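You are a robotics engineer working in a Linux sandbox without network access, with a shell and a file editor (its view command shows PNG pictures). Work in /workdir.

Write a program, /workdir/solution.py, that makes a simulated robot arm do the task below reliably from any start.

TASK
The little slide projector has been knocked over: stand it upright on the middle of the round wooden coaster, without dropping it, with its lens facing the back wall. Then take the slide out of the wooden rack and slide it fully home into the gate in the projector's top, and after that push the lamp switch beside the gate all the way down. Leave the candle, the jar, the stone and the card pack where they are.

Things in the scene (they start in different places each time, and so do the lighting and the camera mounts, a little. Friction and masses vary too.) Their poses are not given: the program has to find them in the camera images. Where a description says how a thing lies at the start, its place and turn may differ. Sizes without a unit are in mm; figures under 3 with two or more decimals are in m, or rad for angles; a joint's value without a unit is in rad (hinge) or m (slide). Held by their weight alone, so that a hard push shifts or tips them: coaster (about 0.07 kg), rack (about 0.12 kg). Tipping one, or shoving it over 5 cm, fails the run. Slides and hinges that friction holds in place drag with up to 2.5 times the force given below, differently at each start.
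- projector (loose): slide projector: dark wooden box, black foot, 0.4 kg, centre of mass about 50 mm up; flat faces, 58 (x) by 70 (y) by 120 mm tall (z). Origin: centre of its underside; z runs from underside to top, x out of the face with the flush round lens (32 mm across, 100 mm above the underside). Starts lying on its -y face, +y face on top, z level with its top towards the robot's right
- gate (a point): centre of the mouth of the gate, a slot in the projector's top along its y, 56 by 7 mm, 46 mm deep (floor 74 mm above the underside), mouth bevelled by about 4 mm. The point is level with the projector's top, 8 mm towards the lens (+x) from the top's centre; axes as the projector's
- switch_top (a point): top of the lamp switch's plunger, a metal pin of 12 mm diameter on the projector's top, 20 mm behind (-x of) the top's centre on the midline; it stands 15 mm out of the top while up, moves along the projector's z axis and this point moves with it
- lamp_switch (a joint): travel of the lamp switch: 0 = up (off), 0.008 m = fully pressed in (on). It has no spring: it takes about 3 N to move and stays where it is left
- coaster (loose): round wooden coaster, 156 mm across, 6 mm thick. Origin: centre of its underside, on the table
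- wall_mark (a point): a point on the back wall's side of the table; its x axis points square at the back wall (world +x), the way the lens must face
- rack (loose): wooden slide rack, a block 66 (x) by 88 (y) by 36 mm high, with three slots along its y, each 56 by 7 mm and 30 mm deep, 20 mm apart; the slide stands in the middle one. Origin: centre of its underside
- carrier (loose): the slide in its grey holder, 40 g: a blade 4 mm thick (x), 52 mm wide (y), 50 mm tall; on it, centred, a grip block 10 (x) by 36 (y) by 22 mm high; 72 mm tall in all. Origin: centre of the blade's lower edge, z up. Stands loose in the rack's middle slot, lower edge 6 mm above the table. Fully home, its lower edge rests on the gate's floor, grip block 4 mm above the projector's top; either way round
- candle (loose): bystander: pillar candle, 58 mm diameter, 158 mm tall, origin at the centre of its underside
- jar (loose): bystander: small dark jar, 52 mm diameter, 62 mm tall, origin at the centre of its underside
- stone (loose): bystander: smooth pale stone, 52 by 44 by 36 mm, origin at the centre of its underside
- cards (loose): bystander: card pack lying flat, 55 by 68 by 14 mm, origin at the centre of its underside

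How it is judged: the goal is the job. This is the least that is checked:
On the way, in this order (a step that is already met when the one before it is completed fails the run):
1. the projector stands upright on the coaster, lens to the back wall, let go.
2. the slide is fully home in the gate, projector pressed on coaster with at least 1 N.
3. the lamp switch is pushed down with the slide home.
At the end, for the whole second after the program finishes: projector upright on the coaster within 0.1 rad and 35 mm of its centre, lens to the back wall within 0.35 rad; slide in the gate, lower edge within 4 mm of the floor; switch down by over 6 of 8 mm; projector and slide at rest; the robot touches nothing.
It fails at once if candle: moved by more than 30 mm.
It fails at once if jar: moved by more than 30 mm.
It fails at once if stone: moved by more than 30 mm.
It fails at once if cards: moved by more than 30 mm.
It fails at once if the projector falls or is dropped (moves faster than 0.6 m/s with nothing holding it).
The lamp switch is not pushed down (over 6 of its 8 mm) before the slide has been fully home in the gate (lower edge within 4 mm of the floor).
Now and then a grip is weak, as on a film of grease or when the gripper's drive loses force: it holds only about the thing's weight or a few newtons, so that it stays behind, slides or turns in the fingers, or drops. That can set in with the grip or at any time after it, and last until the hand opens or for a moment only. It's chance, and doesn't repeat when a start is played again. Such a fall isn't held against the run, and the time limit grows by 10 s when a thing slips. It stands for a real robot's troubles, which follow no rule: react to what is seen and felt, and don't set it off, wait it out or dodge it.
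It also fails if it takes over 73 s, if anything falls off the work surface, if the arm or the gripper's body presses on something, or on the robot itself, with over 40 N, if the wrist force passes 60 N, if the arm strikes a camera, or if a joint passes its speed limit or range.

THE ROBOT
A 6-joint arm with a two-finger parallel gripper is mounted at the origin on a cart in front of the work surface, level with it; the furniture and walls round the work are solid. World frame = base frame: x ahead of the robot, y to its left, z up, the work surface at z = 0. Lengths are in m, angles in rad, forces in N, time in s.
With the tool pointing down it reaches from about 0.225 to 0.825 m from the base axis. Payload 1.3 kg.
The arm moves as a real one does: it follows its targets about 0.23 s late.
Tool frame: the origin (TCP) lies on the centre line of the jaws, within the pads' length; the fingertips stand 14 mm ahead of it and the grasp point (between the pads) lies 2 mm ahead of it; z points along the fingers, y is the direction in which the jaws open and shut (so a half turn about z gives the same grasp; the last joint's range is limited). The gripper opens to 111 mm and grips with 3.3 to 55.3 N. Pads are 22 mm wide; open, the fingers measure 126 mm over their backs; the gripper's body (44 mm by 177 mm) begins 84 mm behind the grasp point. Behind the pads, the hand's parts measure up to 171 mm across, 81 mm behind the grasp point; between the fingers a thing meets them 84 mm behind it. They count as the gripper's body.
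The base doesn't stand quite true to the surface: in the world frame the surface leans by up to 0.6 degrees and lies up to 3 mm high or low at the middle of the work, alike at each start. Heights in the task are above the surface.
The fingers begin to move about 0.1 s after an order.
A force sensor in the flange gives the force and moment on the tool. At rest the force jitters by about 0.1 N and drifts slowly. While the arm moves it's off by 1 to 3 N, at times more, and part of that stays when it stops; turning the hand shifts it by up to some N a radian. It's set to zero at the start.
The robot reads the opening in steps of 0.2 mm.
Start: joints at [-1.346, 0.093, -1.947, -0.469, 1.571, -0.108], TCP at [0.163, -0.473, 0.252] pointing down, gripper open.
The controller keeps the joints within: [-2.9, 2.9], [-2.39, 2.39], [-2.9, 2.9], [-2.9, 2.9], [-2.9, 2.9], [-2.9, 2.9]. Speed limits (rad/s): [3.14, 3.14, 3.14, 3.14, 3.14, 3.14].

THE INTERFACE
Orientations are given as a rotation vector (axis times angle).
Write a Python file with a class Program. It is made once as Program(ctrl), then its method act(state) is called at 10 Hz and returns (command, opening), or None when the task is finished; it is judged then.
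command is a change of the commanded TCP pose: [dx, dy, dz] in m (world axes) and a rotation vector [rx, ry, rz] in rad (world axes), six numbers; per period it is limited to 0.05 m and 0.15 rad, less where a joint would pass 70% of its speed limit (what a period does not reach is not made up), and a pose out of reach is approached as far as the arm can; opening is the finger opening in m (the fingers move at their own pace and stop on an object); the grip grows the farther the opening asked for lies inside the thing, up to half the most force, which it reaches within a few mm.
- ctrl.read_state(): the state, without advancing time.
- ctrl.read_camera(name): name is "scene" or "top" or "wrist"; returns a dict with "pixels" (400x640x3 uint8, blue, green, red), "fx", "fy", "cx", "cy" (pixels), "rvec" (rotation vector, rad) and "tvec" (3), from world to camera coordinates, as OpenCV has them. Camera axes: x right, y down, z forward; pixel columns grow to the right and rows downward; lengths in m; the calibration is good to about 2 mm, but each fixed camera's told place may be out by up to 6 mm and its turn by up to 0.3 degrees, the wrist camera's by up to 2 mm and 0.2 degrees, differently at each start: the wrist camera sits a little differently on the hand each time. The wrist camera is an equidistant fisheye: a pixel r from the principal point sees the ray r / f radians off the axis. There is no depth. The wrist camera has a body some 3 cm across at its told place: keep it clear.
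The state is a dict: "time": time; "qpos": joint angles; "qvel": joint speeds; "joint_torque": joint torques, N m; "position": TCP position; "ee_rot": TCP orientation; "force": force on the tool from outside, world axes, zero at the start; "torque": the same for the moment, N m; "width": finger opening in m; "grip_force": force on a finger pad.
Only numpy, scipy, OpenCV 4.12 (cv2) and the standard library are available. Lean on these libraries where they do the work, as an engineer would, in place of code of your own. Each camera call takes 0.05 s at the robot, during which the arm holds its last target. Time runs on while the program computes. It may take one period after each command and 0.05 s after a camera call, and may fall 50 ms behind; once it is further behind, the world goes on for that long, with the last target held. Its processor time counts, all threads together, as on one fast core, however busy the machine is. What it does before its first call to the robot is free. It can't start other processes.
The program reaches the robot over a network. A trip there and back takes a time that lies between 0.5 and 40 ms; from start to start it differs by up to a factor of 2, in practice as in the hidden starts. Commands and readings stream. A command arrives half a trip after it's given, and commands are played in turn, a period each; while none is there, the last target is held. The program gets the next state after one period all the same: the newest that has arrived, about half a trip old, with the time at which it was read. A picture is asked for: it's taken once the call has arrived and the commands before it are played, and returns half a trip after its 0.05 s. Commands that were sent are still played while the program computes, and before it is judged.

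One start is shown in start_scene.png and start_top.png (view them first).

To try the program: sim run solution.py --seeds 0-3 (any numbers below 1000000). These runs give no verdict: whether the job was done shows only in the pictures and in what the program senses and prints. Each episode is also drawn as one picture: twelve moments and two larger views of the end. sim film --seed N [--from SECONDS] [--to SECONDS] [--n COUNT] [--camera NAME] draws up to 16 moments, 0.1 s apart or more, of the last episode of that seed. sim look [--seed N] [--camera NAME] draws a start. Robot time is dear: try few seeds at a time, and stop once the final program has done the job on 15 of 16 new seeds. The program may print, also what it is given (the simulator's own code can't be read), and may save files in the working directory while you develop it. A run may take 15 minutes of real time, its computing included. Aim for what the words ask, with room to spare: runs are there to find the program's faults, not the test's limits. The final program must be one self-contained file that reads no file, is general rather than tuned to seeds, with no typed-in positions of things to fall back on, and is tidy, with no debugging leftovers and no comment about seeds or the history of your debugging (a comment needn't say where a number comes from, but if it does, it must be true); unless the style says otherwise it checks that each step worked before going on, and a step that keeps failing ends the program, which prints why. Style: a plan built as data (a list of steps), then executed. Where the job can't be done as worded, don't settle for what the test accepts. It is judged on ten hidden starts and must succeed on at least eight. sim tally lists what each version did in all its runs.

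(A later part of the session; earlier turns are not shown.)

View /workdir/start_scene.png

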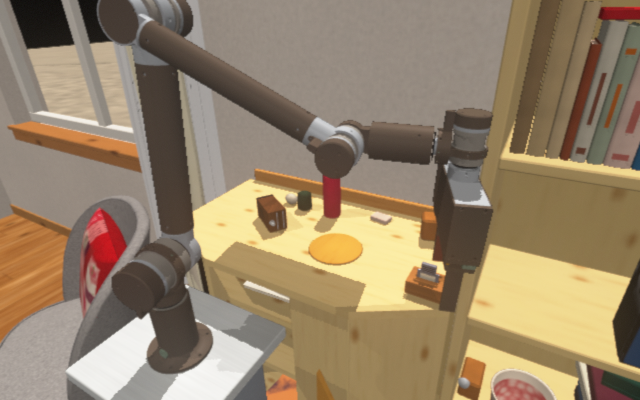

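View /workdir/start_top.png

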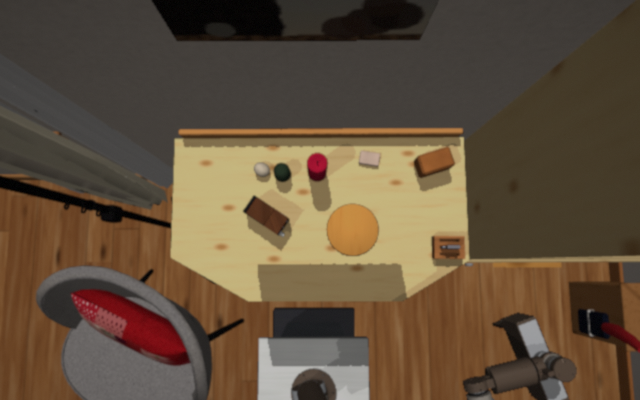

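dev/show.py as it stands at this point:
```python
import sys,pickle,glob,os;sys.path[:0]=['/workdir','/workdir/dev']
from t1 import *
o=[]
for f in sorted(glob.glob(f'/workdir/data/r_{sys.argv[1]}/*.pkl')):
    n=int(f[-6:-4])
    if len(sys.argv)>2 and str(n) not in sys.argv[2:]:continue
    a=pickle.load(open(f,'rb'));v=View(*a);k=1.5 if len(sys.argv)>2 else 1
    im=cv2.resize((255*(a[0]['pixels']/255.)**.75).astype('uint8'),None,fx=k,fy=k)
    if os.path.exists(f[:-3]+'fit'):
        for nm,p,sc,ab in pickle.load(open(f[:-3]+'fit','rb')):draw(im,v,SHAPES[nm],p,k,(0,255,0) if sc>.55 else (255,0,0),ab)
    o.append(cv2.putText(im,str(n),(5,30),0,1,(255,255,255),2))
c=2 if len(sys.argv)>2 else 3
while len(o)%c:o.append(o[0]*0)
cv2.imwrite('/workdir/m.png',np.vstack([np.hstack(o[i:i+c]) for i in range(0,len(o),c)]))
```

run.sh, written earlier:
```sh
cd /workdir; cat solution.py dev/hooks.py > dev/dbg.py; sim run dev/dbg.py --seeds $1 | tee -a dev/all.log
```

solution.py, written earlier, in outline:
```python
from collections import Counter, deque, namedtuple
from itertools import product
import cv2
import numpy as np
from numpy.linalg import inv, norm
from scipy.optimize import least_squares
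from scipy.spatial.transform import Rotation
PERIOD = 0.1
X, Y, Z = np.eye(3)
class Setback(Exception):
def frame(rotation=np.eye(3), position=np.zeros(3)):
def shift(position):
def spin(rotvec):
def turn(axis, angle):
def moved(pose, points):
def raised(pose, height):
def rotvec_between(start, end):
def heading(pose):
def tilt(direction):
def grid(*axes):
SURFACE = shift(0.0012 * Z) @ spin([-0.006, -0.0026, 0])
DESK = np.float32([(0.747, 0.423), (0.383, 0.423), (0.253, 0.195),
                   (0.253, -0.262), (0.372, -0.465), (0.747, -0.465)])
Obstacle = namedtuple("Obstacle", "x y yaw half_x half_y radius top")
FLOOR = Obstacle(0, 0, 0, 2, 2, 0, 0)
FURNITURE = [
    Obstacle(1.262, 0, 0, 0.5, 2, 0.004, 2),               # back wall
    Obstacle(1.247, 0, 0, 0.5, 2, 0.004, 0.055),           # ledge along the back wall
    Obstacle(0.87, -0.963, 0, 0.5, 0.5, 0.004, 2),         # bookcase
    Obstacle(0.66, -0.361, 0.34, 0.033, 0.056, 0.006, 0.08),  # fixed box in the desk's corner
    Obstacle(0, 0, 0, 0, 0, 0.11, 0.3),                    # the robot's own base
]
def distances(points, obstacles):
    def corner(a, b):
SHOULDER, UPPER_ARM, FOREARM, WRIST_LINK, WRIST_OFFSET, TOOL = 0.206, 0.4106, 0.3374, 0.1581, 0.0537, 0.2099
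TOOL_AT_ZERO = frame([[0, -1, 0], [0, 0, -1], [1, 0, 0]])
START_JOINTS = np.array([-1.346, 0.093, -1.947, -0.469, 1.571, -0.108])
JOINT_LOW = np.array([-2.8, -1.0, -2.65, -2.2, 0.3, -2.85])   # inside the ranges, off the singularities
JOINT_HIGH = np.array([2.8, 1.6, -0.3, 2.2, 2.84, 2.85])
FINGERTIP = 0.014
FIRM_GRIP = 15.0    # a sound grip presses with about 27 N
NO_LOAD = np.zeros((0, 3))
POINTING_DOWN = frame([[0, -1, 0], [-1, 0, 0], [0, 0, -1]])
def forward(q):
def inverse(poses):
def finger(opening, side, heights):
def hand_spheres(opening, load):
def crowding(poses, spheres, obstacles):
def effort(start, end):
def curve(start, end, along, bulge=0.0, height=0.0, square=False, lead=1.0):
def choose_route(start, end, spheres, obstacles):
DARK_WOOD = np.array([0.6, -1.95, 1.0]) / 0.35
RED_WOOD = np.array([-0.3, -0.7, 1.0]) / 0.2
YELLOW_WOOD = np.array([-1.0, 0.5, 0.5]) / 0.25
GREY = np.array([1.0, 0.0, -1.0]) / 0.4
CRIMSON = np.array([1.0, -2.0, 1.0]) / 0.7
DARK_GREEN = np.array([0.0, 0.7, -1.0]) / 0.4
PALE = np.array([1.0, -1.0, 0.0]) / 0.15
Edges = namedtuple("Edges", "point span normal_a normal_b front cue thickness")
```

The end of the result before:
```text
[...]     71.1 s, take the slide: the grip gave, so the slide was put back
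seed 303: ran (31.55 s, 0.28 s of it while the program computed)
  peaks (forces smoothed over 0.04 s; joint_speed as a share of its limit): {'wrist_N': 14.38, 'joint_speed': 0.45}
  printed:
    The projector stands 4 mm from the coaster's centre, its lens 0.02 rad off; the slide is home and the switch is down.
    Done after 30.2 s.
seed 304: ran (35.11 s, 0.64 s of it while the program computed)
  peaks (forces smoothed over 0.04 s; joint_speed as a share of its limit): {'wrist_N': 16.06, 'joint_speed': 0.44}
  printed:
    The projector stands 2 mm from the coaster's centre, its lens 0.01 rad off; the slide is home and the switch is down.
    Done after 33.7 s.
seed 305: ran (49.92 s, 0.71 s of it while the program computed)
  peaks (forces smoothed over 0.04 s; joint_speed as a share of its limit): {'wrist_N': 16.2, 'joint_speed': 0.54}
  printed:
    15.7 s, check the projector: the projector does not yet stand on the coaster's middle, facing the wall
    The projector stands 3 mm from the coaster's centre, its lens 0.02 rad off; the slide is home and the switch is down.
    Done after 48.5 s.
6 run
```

```bash
cd /workdir; cp pics/$(ls -t pics | grep _301 | head -1) f301.png; cp pics/$(ls -t pics | grep _302 | head -1) f302.png; bash dev/run.sh 301-302 | cut -c1-170 | head -170
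```

View /workdir/f301.png

View /workdir/f302.png

```text
seed 301: ran (46.76 s, 3.1 s of it while the program computed)
  peaks (forces smoothed over 0.04 s; joint_speed as a share of its limit): {'wrist_N': 6.38, 'joint_speed': 0.47}
  printed:
      0.0 survey the desk
    ID 650dd
      0.0 find the projector
      2.7   v1 fit_an projector 0.64 [565.4 121.6  37. ] yaw 10.7 tilt 89.6
      2.7 take the projector
      8.1   v2 hand projector 0.67 [ 0.6 -5.4 -2.5] [-2.4 -0.   0.1]
      8.1 stand the projector
      9.4   v3 hand projector 0.67 [ 0.3 -0.6 -0. ] [-0.5 -0.  -0. ]
     11.0   contact 39.8 stages [45.1 28.1] [-1.5 -1.9  8.7]
     12.1 check the projector
     12.9   v4 fit_an projector 0.52 [501.1  59.4  37.1] yaw 0.6 tilt 89.7
     14.0   v5 search projector 0.64 [499.8  61.6  37.1] yaw 0.1 tilt 89.7
     15.6   v6 fit_an projector 0.51 [500.9  59.4  37.1] yaw 0.7 tilt 89.7
    15.6 s, check the projector: the projector is not where it was seen
     16.4 find the projector
     17.4   v7 search projector 0.63 [499.6  61.6  37.1] yaw 0.2 tilt 89.7
     18.9   v8 fit_an projector 0.51 [500.9  59.3  37.1] yaw 0.7 tilt 89.7
     20.2   v9 search projector 0.64 [499.8  61.5  37.1] yaw 0.2 tilt 89.7
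     21.8   v10 fit_an projector 0.52 [500.9  59.5  37.1] yaw 0.7 tilt 89.7
    21.8 s, find the projector: the projector is not where it was seen
     22.5 find the projector
     23.5   v11 search projector 0.64 [499.6  61.6  37.1] yaw 0.2 tilt 89.7
     25.0   v12 fit_an projector 0.52 [501.   59.3  37.1] yaw 0.6 tilt 89.7
     26.2   v13 search projector 0.64 [499.8  61.6  37.1] yaw 0.1 tilt 89.7
     27.7   v14 fit_an projector 0.51 [500.9  59.4  37.1] yaw 0.7 tilt 89.7
    27.7 s, find the projector: the projector is not where it was seen
     28.4 find the projector
     29.4   v15 search projector 0.64 [499.7  61.7  37.1] yaw 0.2 tilt 89.7
     30.9   v16 fit_an projector 0.52 [501.   59.3  37.1] yaw 0.6 tilt 89.7
     32.1   v17 search projector 0.64 [499.7  61.6  37.1] yaw 0.2 tilt 89.7
     33.5   v18 fit_an projector 0.52 [500.9  59.5  37.1] yaw 0.7 tilt 89.7
    33.5 s, find the projector: the projector is not where it was seen
     34.3 find the projector
     35.3   v19 search projector 0.64 [499.5  61.6  37.1] yaw 0.4 tilt 89.7
     36.7   v20 fit_an projector 0.51 [501.   59.3  37.1] yaw 0.6 tilt 89.7
     38.0   v21 search projector 0.63 [499.6  61.7  37.1] yaw 0.3 tilt 89.7
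     39.5   v22 fit_an projector 0.53 [501.1  59.5  37.1] yaw 0.6 tilt 89.7
    39.5 s, find the projector: the projector is not where it was seen
     40.2 find the projector
     41.2   v23 search projector 0.64 [499.6  61.7  37.1] yaw 0.3 tilt 89.7
     42.6   v24 fit_an projector 0.51 [501.   59.4  37.1] yaw 0.6 tilt 89.7
     43.9   v25 search projector 0.64 [499.8  61.6  37.1] yaw 0.1 tilt 89.7
     45.4   v26 fit_an projector 0.52 [500.8  59.6  37.1] yaw 0.7 tilt 89.7
    45.4 s, find the projector: the projector is not where it was seen
    Giving up: 'find the projector' failed 5 times.
seed 302: stopped at 49.29 s: joint 6 passed its speed limit (49.29 s, 1.76 s of it while the program computed)
  peaks (forces smoothed over 0.04 s; joint_speed as a share of its limit): {'wrist_N': 34.84, 'joint_speed': 1.49}
  printed:
      0.0 survey the desk
    ID 5ff35
      0.0 find the projector
      2.8   v1 fit_an projector 0.72 [543.5 285.6  36. ] yaw 7.2 tilt 89.6
      2.8 take the projector
      7.0   v2 hand projector 0.82 [ 0.3 -0.1  0.4] [ 0.  -0.1 -0.2]
      7.0 stand the projector
      9.3   v3 hand projector 0.79 [0.3 0.9 0. ] [-0.  -0.2 -0.2]
     10.9   contact 69.7 stages [77.6 60.6] [-1.2  0.7  6.1]
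     12.2 check the projector
     13.8   v4 fit_an projector 0.85 [ 454.7 -127.6    9.2] yaw -0.8 tilt 0.4
     13.8   v4 fit_re coaster 0.83 [ 454.1 -133.5    3.2] yaw -3.1 tilt 0.4
     13.8 find the slide
     15.1   v5 fit_re rack 0.94 [ 511.3 -339.8    4.6] yaw 162.3 tilt 0.4
     15.1   v5 refine slide 0.97 [ 512.1 -340.4   10.4] yaw 162.2 tilt 1.2
     15.1 take the slide
     18.3   v6 hand slide 0.86 [-0.2 -0.7 -0.1] [ 0.4  0.2 -0. ]
     18.6 insert the slide
     20.4   v7 hand slide 0.59 [ 0.8 47.9 58.7] [78.4  0.   0. ]
     20.4   v7 fit_re projector 0.64 [ 454.7 -127.7    9.2] yaw -0.6 tilt 0.4
          err x [-5.2 -3.5 -1.8 -0.6  0.   1.   1.9  0.6 -0.2 -0.5 -0.4  1.7]
          err y [-6.8 -4.1 -3.5 -1.3 -0.1 -0.2 -0.9  0.3  1.   1.1  0.9  1.2]
          z     [186. 186. 186. 186. 185. 184. 181. 178. 174. 171. 165. 161.]
          fz    [ 0.  -0.2  0.1 -0.4 -0.2 -0.   0.2 -0.3  0.3  0.2  0.3 18.3]
     24.3   contact 163.1 stages [169.5 137.5 124.5] [-2.3  0.7 17.9]
    24.6 s, insert the slide: the slide caught on the gate's rim
     24.9 insert the slide
     25.3   v8 hand slide 0.09 [ 1.3 -0.1  0.1] [ 0.  0. -0.]
     25.3   v8 fit_re projector 0.63 [ 454.1 -130.     9.2] yaw -0.4 tilt 0.4
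          err x [ 1.7  0.7  0.4  0.  -0.1 -0.1 -0.1 -0.1  0.   0.9]
          err y [-0.5 -0.3 -0.1  0.1  0.1  0.1  0.   0.  -0.   0.6]
          z     [192. 187. 186. 183. 180. 177. 174. 171. 165. 160.]
          fz    [ 0.  -0.   0.2  0.2  0.3  0.3  0.6  0.7  0.2 17.6]
     28.0   contact 160.3 stages [169.5 137.5 124.5] [-2.1  0.  16.3]
    28.3 s, insert the slide: the slide caught on the gate's rim
     28.6 insert the slide
     29.1   v9 hand slide 0.23 [  0.3 -52.8  44.3] [-85.7   0.   -0. ]
     29.1   v9 fit_re projector 0.65 [ 453.8 -131.1    9.2] yaw -0.0 tilt 0.4
          err x [ 1.5  0.6  0.3  0.  -0.1 -0.1 -0.1 -0.1  0.  -0.   3.1]
          err y [-1.1 -0.5 -0.3 -0.1  0.1  0.1  0.   0.  -0.1 -0.   0.2]
          z     [192. 187. 186. 183. 180. 177. 174. 171. 165. 156. 152.]
          fz    [ 0.  -0.  -0.  -0.3 -0.4 -0.1 -0.3 -0.2 -0.  -0.6 16.4]
     31.9   contact 155.0 stages [169.5 137.5 124.5] [-2.5 -0.6 16.6]
    32.2 s, insert the slide: the slide caught on the gate's rim
     32.5 insert the slide
     33.0   v10 hand slide 0.21 [ -0.1 -63.2  58.4] [-94.3   0.   -0. ]
     33.0   v10 fit_re projector 0.66 [ 453.4 -131.5    9.2] yaw 0.6 tilt 0.4
          err x [ 1.6  0.7  0.4  0.1 -0.1 -0.1 -0.1 -0.   0.1  0.   0.4]
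          err y [-1.  -0.3 -0.1  0.2  0.3  0.2  0.2  0.2  0.1  0.1  0.4]
          z     [192. 187. 186. 183. 180. 177. 174. 171. 165. 156. 150.]
          fz    [ 0.  -0.1  0.2  0.5  0.6 -0.   0.2 -0.1 -0.3 -0.  17.8]
     35.9   contact 150.3 stages [169.5 137.5 124.5] [-2.9 -1.1 17.7]
     36.7 check the slide
     38.5   v11 fit_re projector 0.77 [ 454.  -129.9    9.2] yaw 0.3 tilt 0.4
     38.5   v11 fit_re coaster 0.82 [ 454.4 -133.7    3.2] yaw -8.0 tilt 0.4
     38.5   v11 refine slide 0.53 [ 461.9 -129.    83.2] yaw 0.7 tilt 2.2
     38.5 push the slide home
     40.0   contact 190.9 stages [179.2 159.2] [ 0.3 -0.9  9.9]
    40.3 s, push the slide home: the slide does not go down to the gate's floor
     40.3 check the slide
     41.0   v12 fit_re projector 0.83 [ 453.3 -129.9    9.2] yaw 0.7 tilt 0.4
     41.0   v12 fit_re coaster 0.85 [ 453.9 -133.9    3.2] yaw -16.9 tilt 0.4
     41.0   v12 refine slide 0.58 [ 461.2 -129.5   83.2] yaw 0.7 tilt 3.0
    41.0 s, check the slide: the slide is not in the gate
     41.0 find the slide
     41.7   v13 fit_re projector 0.83 [ 453.2 -130.     9.2] yaw 0.6 tilt 0.4
     41.7   v13 refine slide 0.59 [ 461.1 -129.5   83.3] yaw 0.9 tilt 3.6
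     42.4   v14 search slide 0.53 [367.8 106.3   6.6] yaw -35.8 tilt 89.9
     42.4   v14 search slide 0.34 [ 410.3 -103.4   13.9] yaw -61.4 tilt 89.9
     42.4   v14 search slide 0.05 [ 523.6 -268.1   45.2] yaw 114.6 tilt 89.6
     42.4   v14 search slide 0.18 [ 440.1 -147.7  134.3] yaw -67.8 tilt 90.1
     44.3   v15 search slide 0.73 [363.7 106.6   6.6] yaw 145.3 tilt 89.9
     44.3   v15 search slide 0.38 [449.4 -97.3  14. ] yaw -65.8 tilt 89.7
     44.3   v15 search slide 0.16 [ 473.3 -395.9   45.9] yaw 107.1 tilt 90.1
     44.3   v15 search slide 0.25 [ 447.6 -180.9  134.4] yaw 116.4 tilt 90.2
     46.5   v16 fit_an slide 0.63 [365.6 105.7   6.6] yaw 146.5 tilt 89.9
     46.5 take the slide
     49.1   contact 50.8 stages [28.3 12.3] [-2.   2.  12.5]
seed 301 drawn, picture: /workdir/pics/film_52_301.png
seed 302 drawn, picture: /workdir/pics/film_52_302.png
2 run
```

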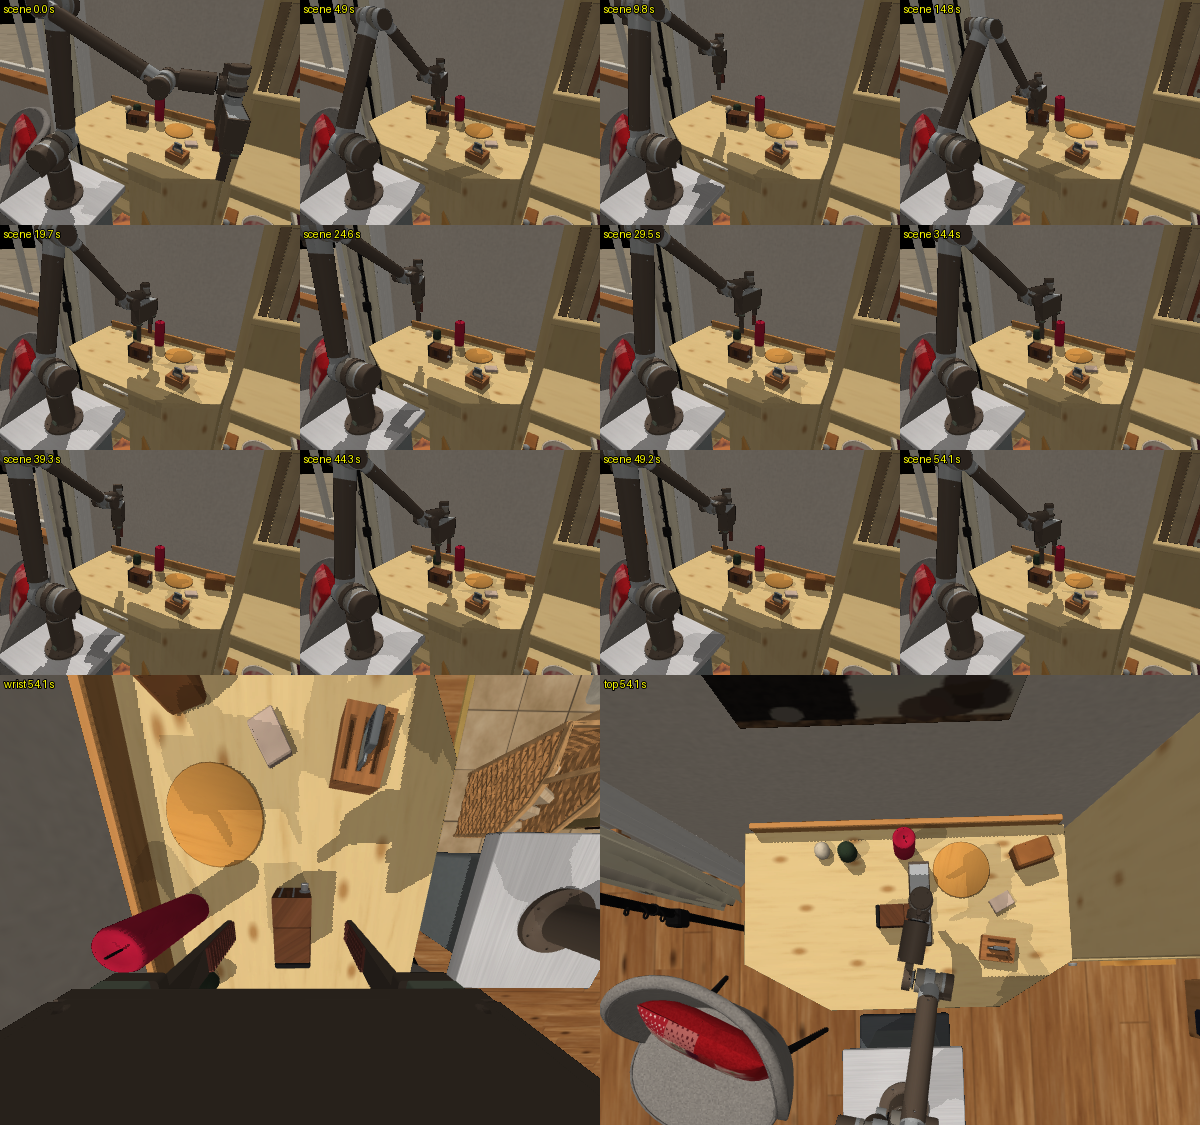

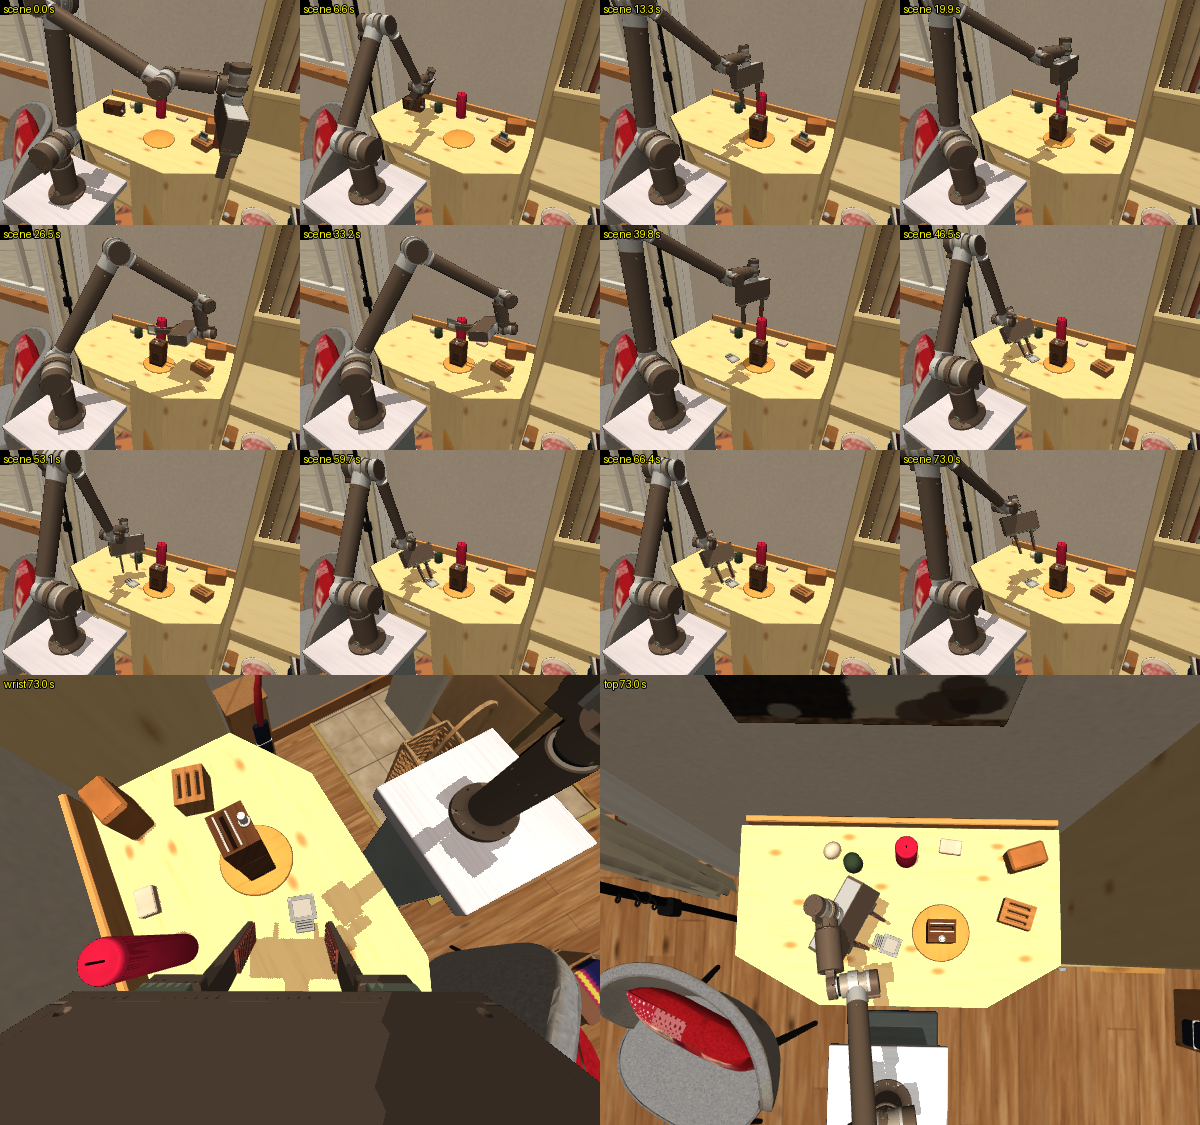

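```bash
cd /workdir; python3 dev/show.py 650dd 1 2 4 5; cp m.png m2.png; python3 dev/show.py 5ff35 6 7 15 16;  python3 -c "
import cv2,numpy as np,pickle
z=lambda f,x,y:cv2.resize((255*(pickle.load(open(f,'rb'))[0]['pixels'][y:y+200,x:x+200]/255.)**.7).astype('uint8'),None,fx=4,fy=4,interpolation=cv2.INTER_CUBIC)
cv2.imwrite('m3.png',np.hstack([z('data/r_650dd/04.pkl',200,140),z('data/r_5ff35/07.pkl',200,140)]))
cv2.imwrite('m.png',np.vstack([cv2.imread('m2.png'),cv2.imread('m.png')]))"; sim film --seed 302 --from 48 --to 49.3 --n 6 --camera scene
```

View /workdir/m.png

View /workdir/m3.png

View /workdir/pics/part_6_302.png

```text
picture: /workdir/pics/part_6_302.png
```

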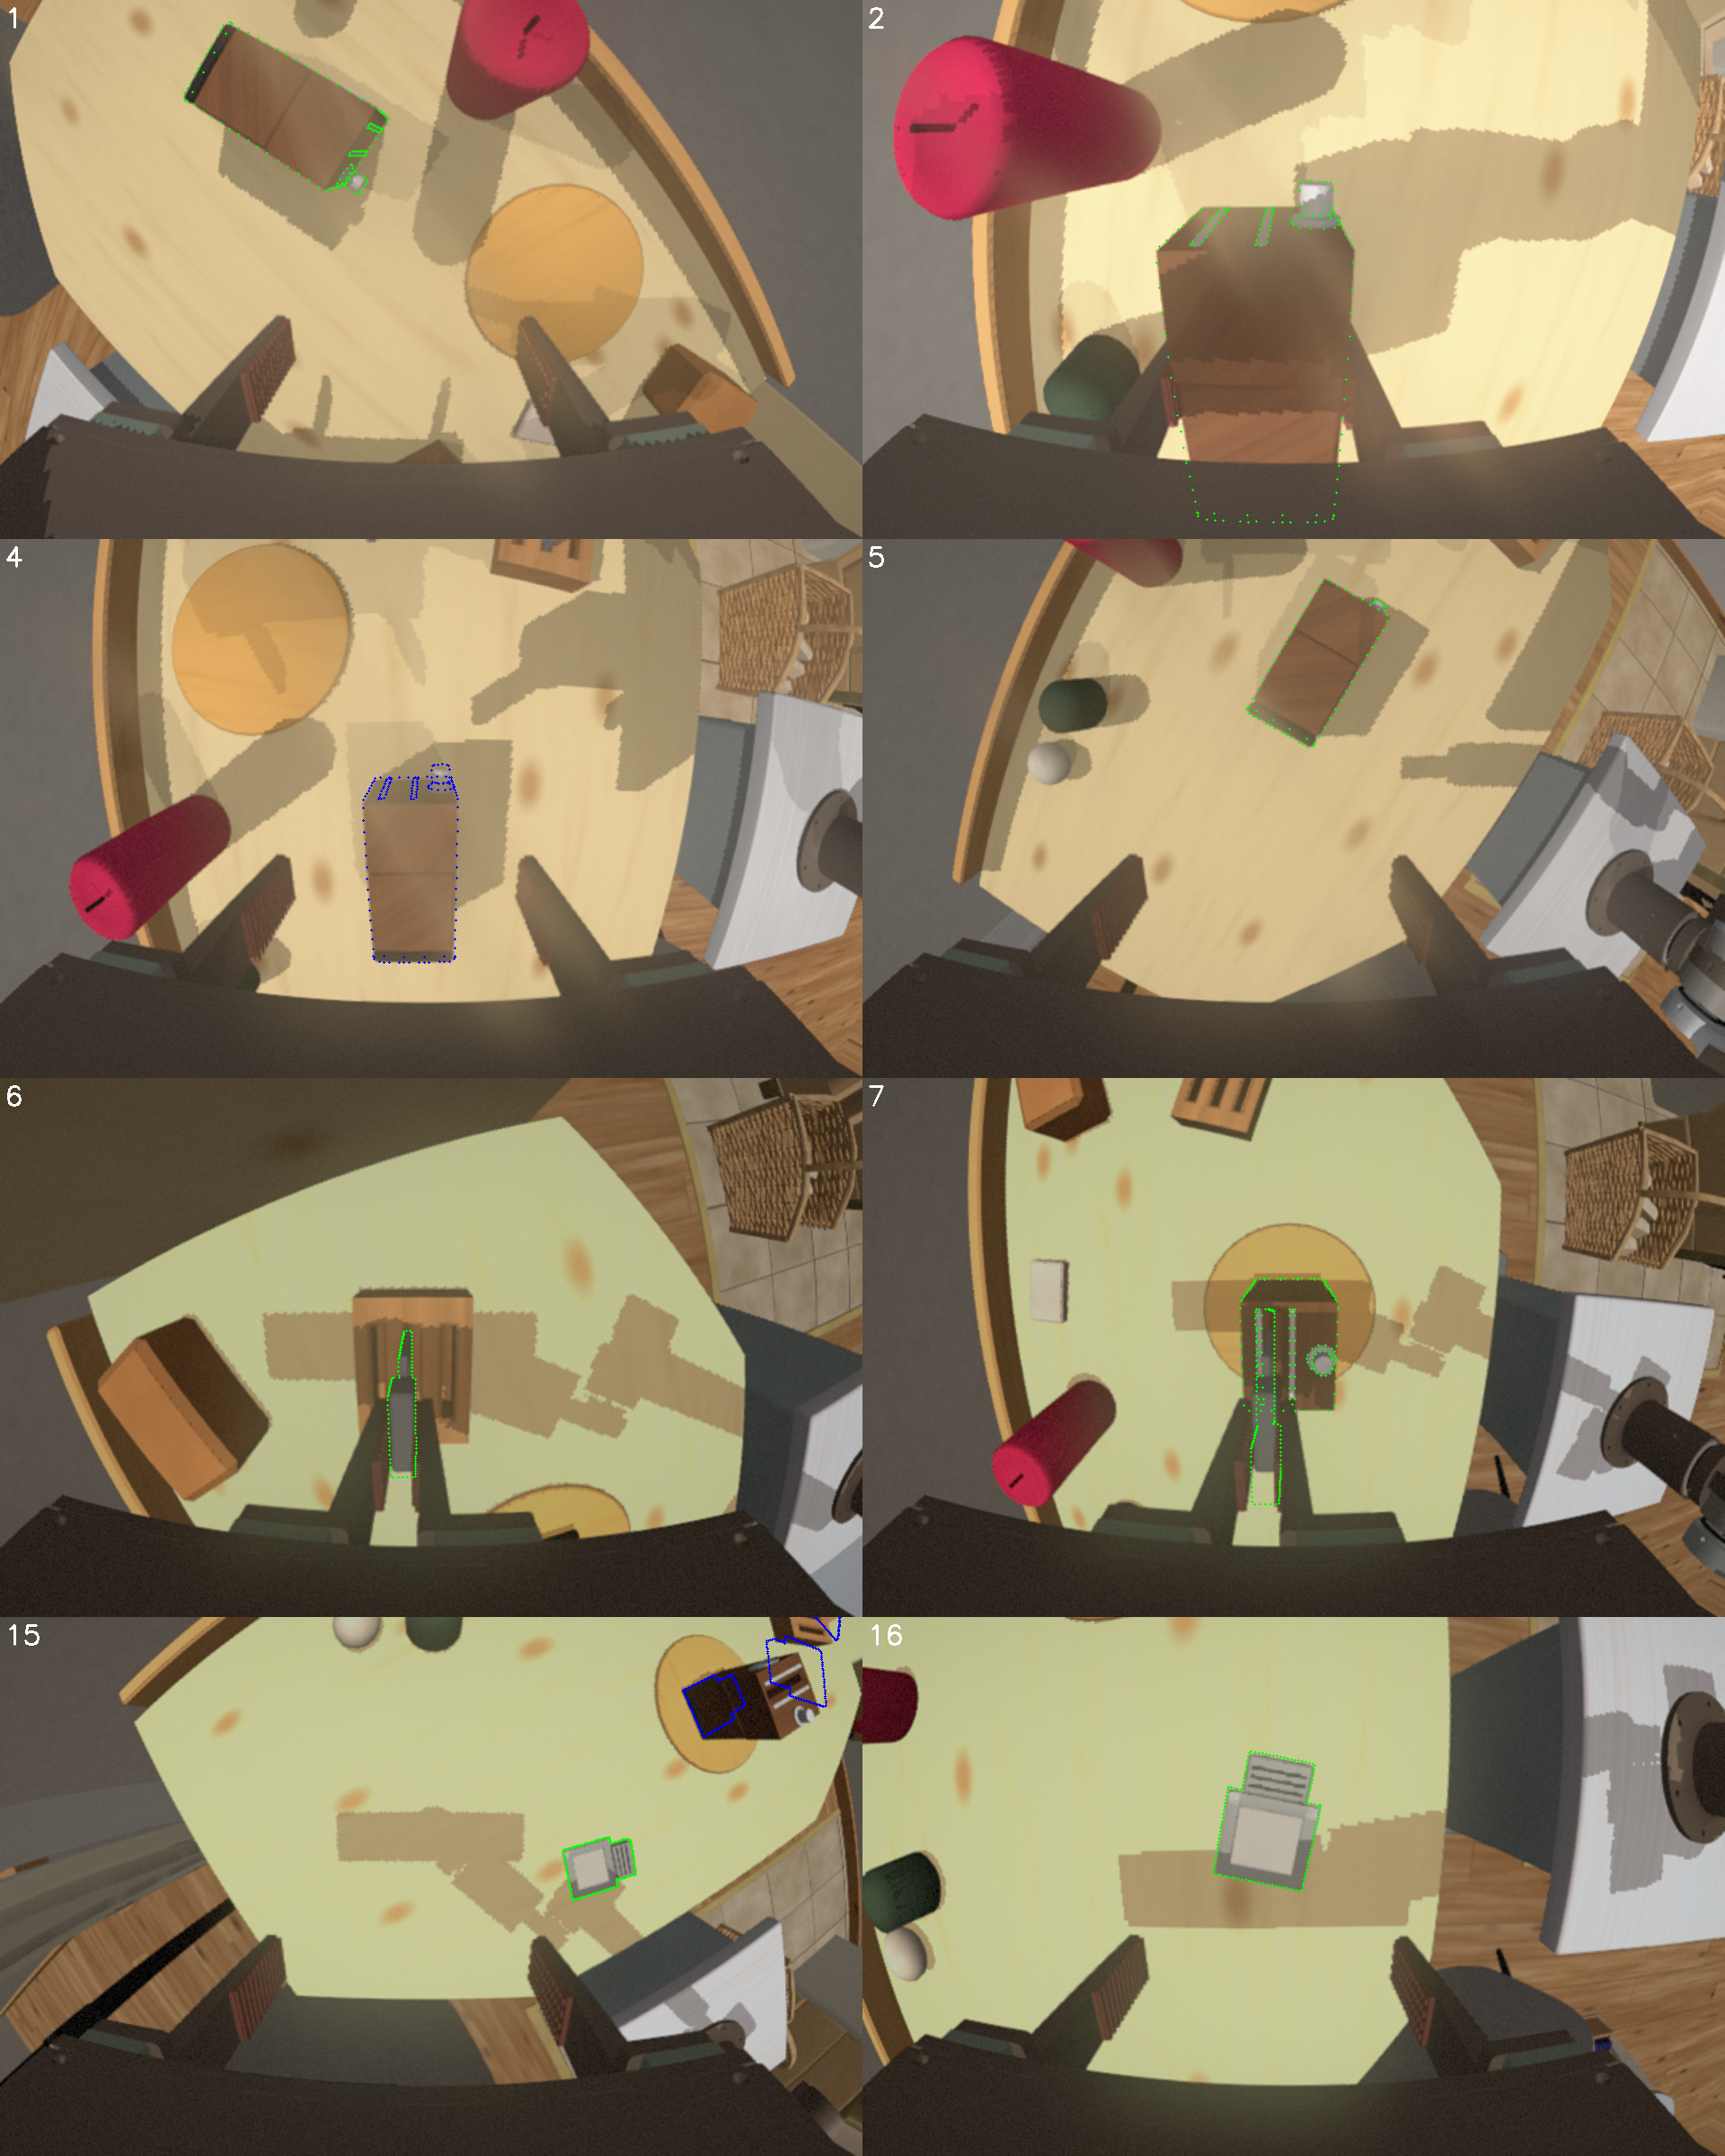

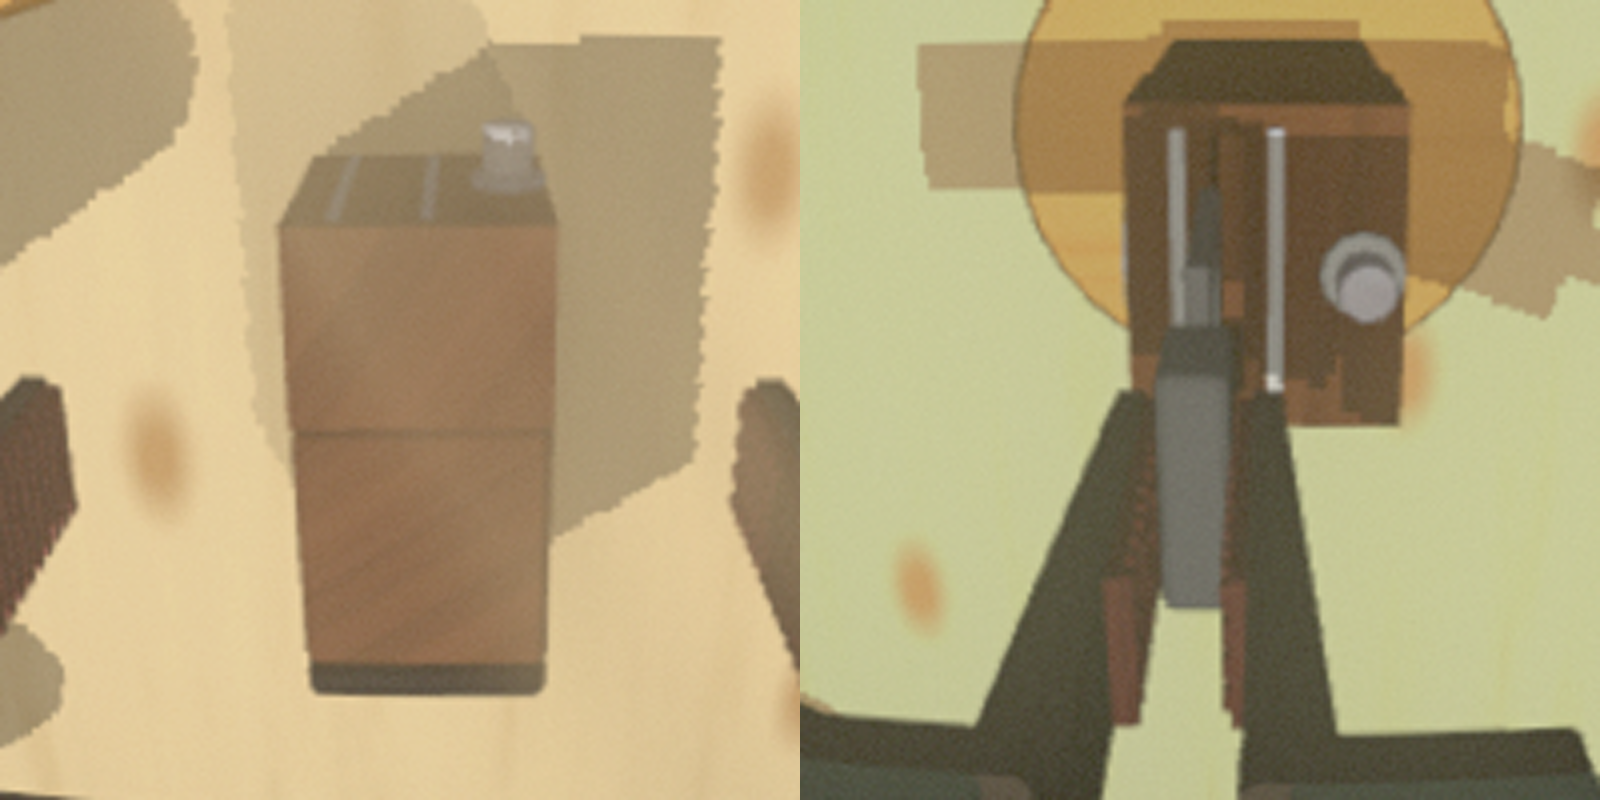

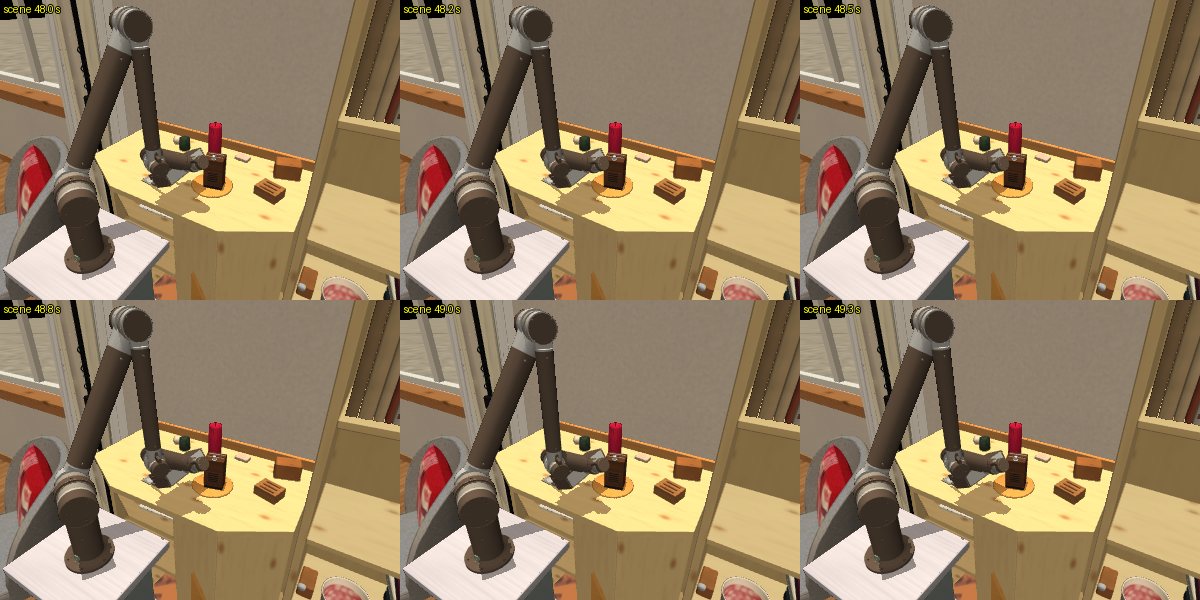

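```bash
cd /workdir; cat > dev/m5.py <<'E'
import sys,pickle;sys.path.insert(0,'/workdir')
from solution import *
np.set_printoptions(precision=3,suppress=True,linewidth=170)
j=Job(None)
for n in (0,12,16):
    for nm,p,sc,ab in pickle.load(open('data/r_5ff35/%02d.fit'%n,'rb')): j.poses[nm]=p
a=pickle.load(open('data/r_5ff35/16.pkl','rb'));j.arm.target=a[1];j.arm.state={'width':.07}
c,g,goal=j.plan_transfer('slide');p=j.poses['slide']@g.pose;print(c,p,inverse(p[None]),goal[2,2],inverse(a[1][None]))
sp=hand_spheres(.066,NO_LOAD);o=j.obstacles('slide');print((distances(moved(p,sp[:,:3]),o)-sp[:,3:]).min(0));print(forward(inverse(p[None]))[1][0,:3,3])
up=raised(p,j.clear_of('slide',p));sh=choose_route(a[1],up,sp,j.obstacles());print(sh);print(inverse(curve(a[1],up,np.linspace(0,1,12),*sh)))
E
python3 dev/m5.py; sim film --seed 302 --from 48.6 --to 49.3 --n 3 --camera top; sim film --seed 302 --from 48.6 --to 49.3 --n 3 --camera wrist; python3 -c "
import cv2,numpy as np,glob,os
f=sorted(glob.glob('pics/part_*'),key=os.path.getmtime)[-2:];cv2.imwrite('m2.png',np.vstack([cv2.resize(cv2.imread(x),None,fx=1.6,fy=1.6) for x in f]))"
```

View /workdir/m2.png

```text
14.255924599775893 [[-0.098 -0.978  0.182  0.352]
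 [-0.492  0.206  0.846  0.04 ]
 [-0.865 -0.006 -0.502  0.02 ]
 [ 0.     0.     0.     1.   ]] [[-0.572  0.605 -2.627 -1.115  2.514  0.92 ]] 0.9999795845052908 [[ 0.185  0.204 -2.538 -1.173  1.569  1.759]]
[0.004 0.328 0.314 0.25  0.271 0.133 0.203 0.028 0.006 0.192 0.224 0.254 0.282]
[ 0.171 -0.11   0.208]
[0.07, 0, False, 3.3]
[[ 0.185  0.204 -2.538 -1.173  1.569  1.759]
 [ 0.142  0.243 -2.512 -1.194  1.599  1.722]
 [ 0.1    0.276 -2.494 -1.215  1.634  1.686]
 [ 0.058  0.305 -2.484 -1.238  1.675  1.652]
 [ 0.015  0.329 -2.483 -1.263  1.723  1.618]
 [-0.033  0.35  -2.49  -1.291  1.78   1.581]
 [-0.086  0.37  -2.507 -1.322  1.849  1.539]
 [-0.149  0.391 -2.533 -1.351  1.933  1.489]
 [-0.224  0.415 -2.566 -1.374  2.036  1.425]
 [-0.317  0.444 -2.603 -1.372  2.166  1.334]
 [-0.433  0.474 -2.634 -1.295  2.326  1.19 ]
 [-0.572  0.488 -2.622 -0.994  2.514  0.92 ]]
picture: /workdir/pics/part_7_302.png
picture: /workdir/pics/part_8_302.png
```

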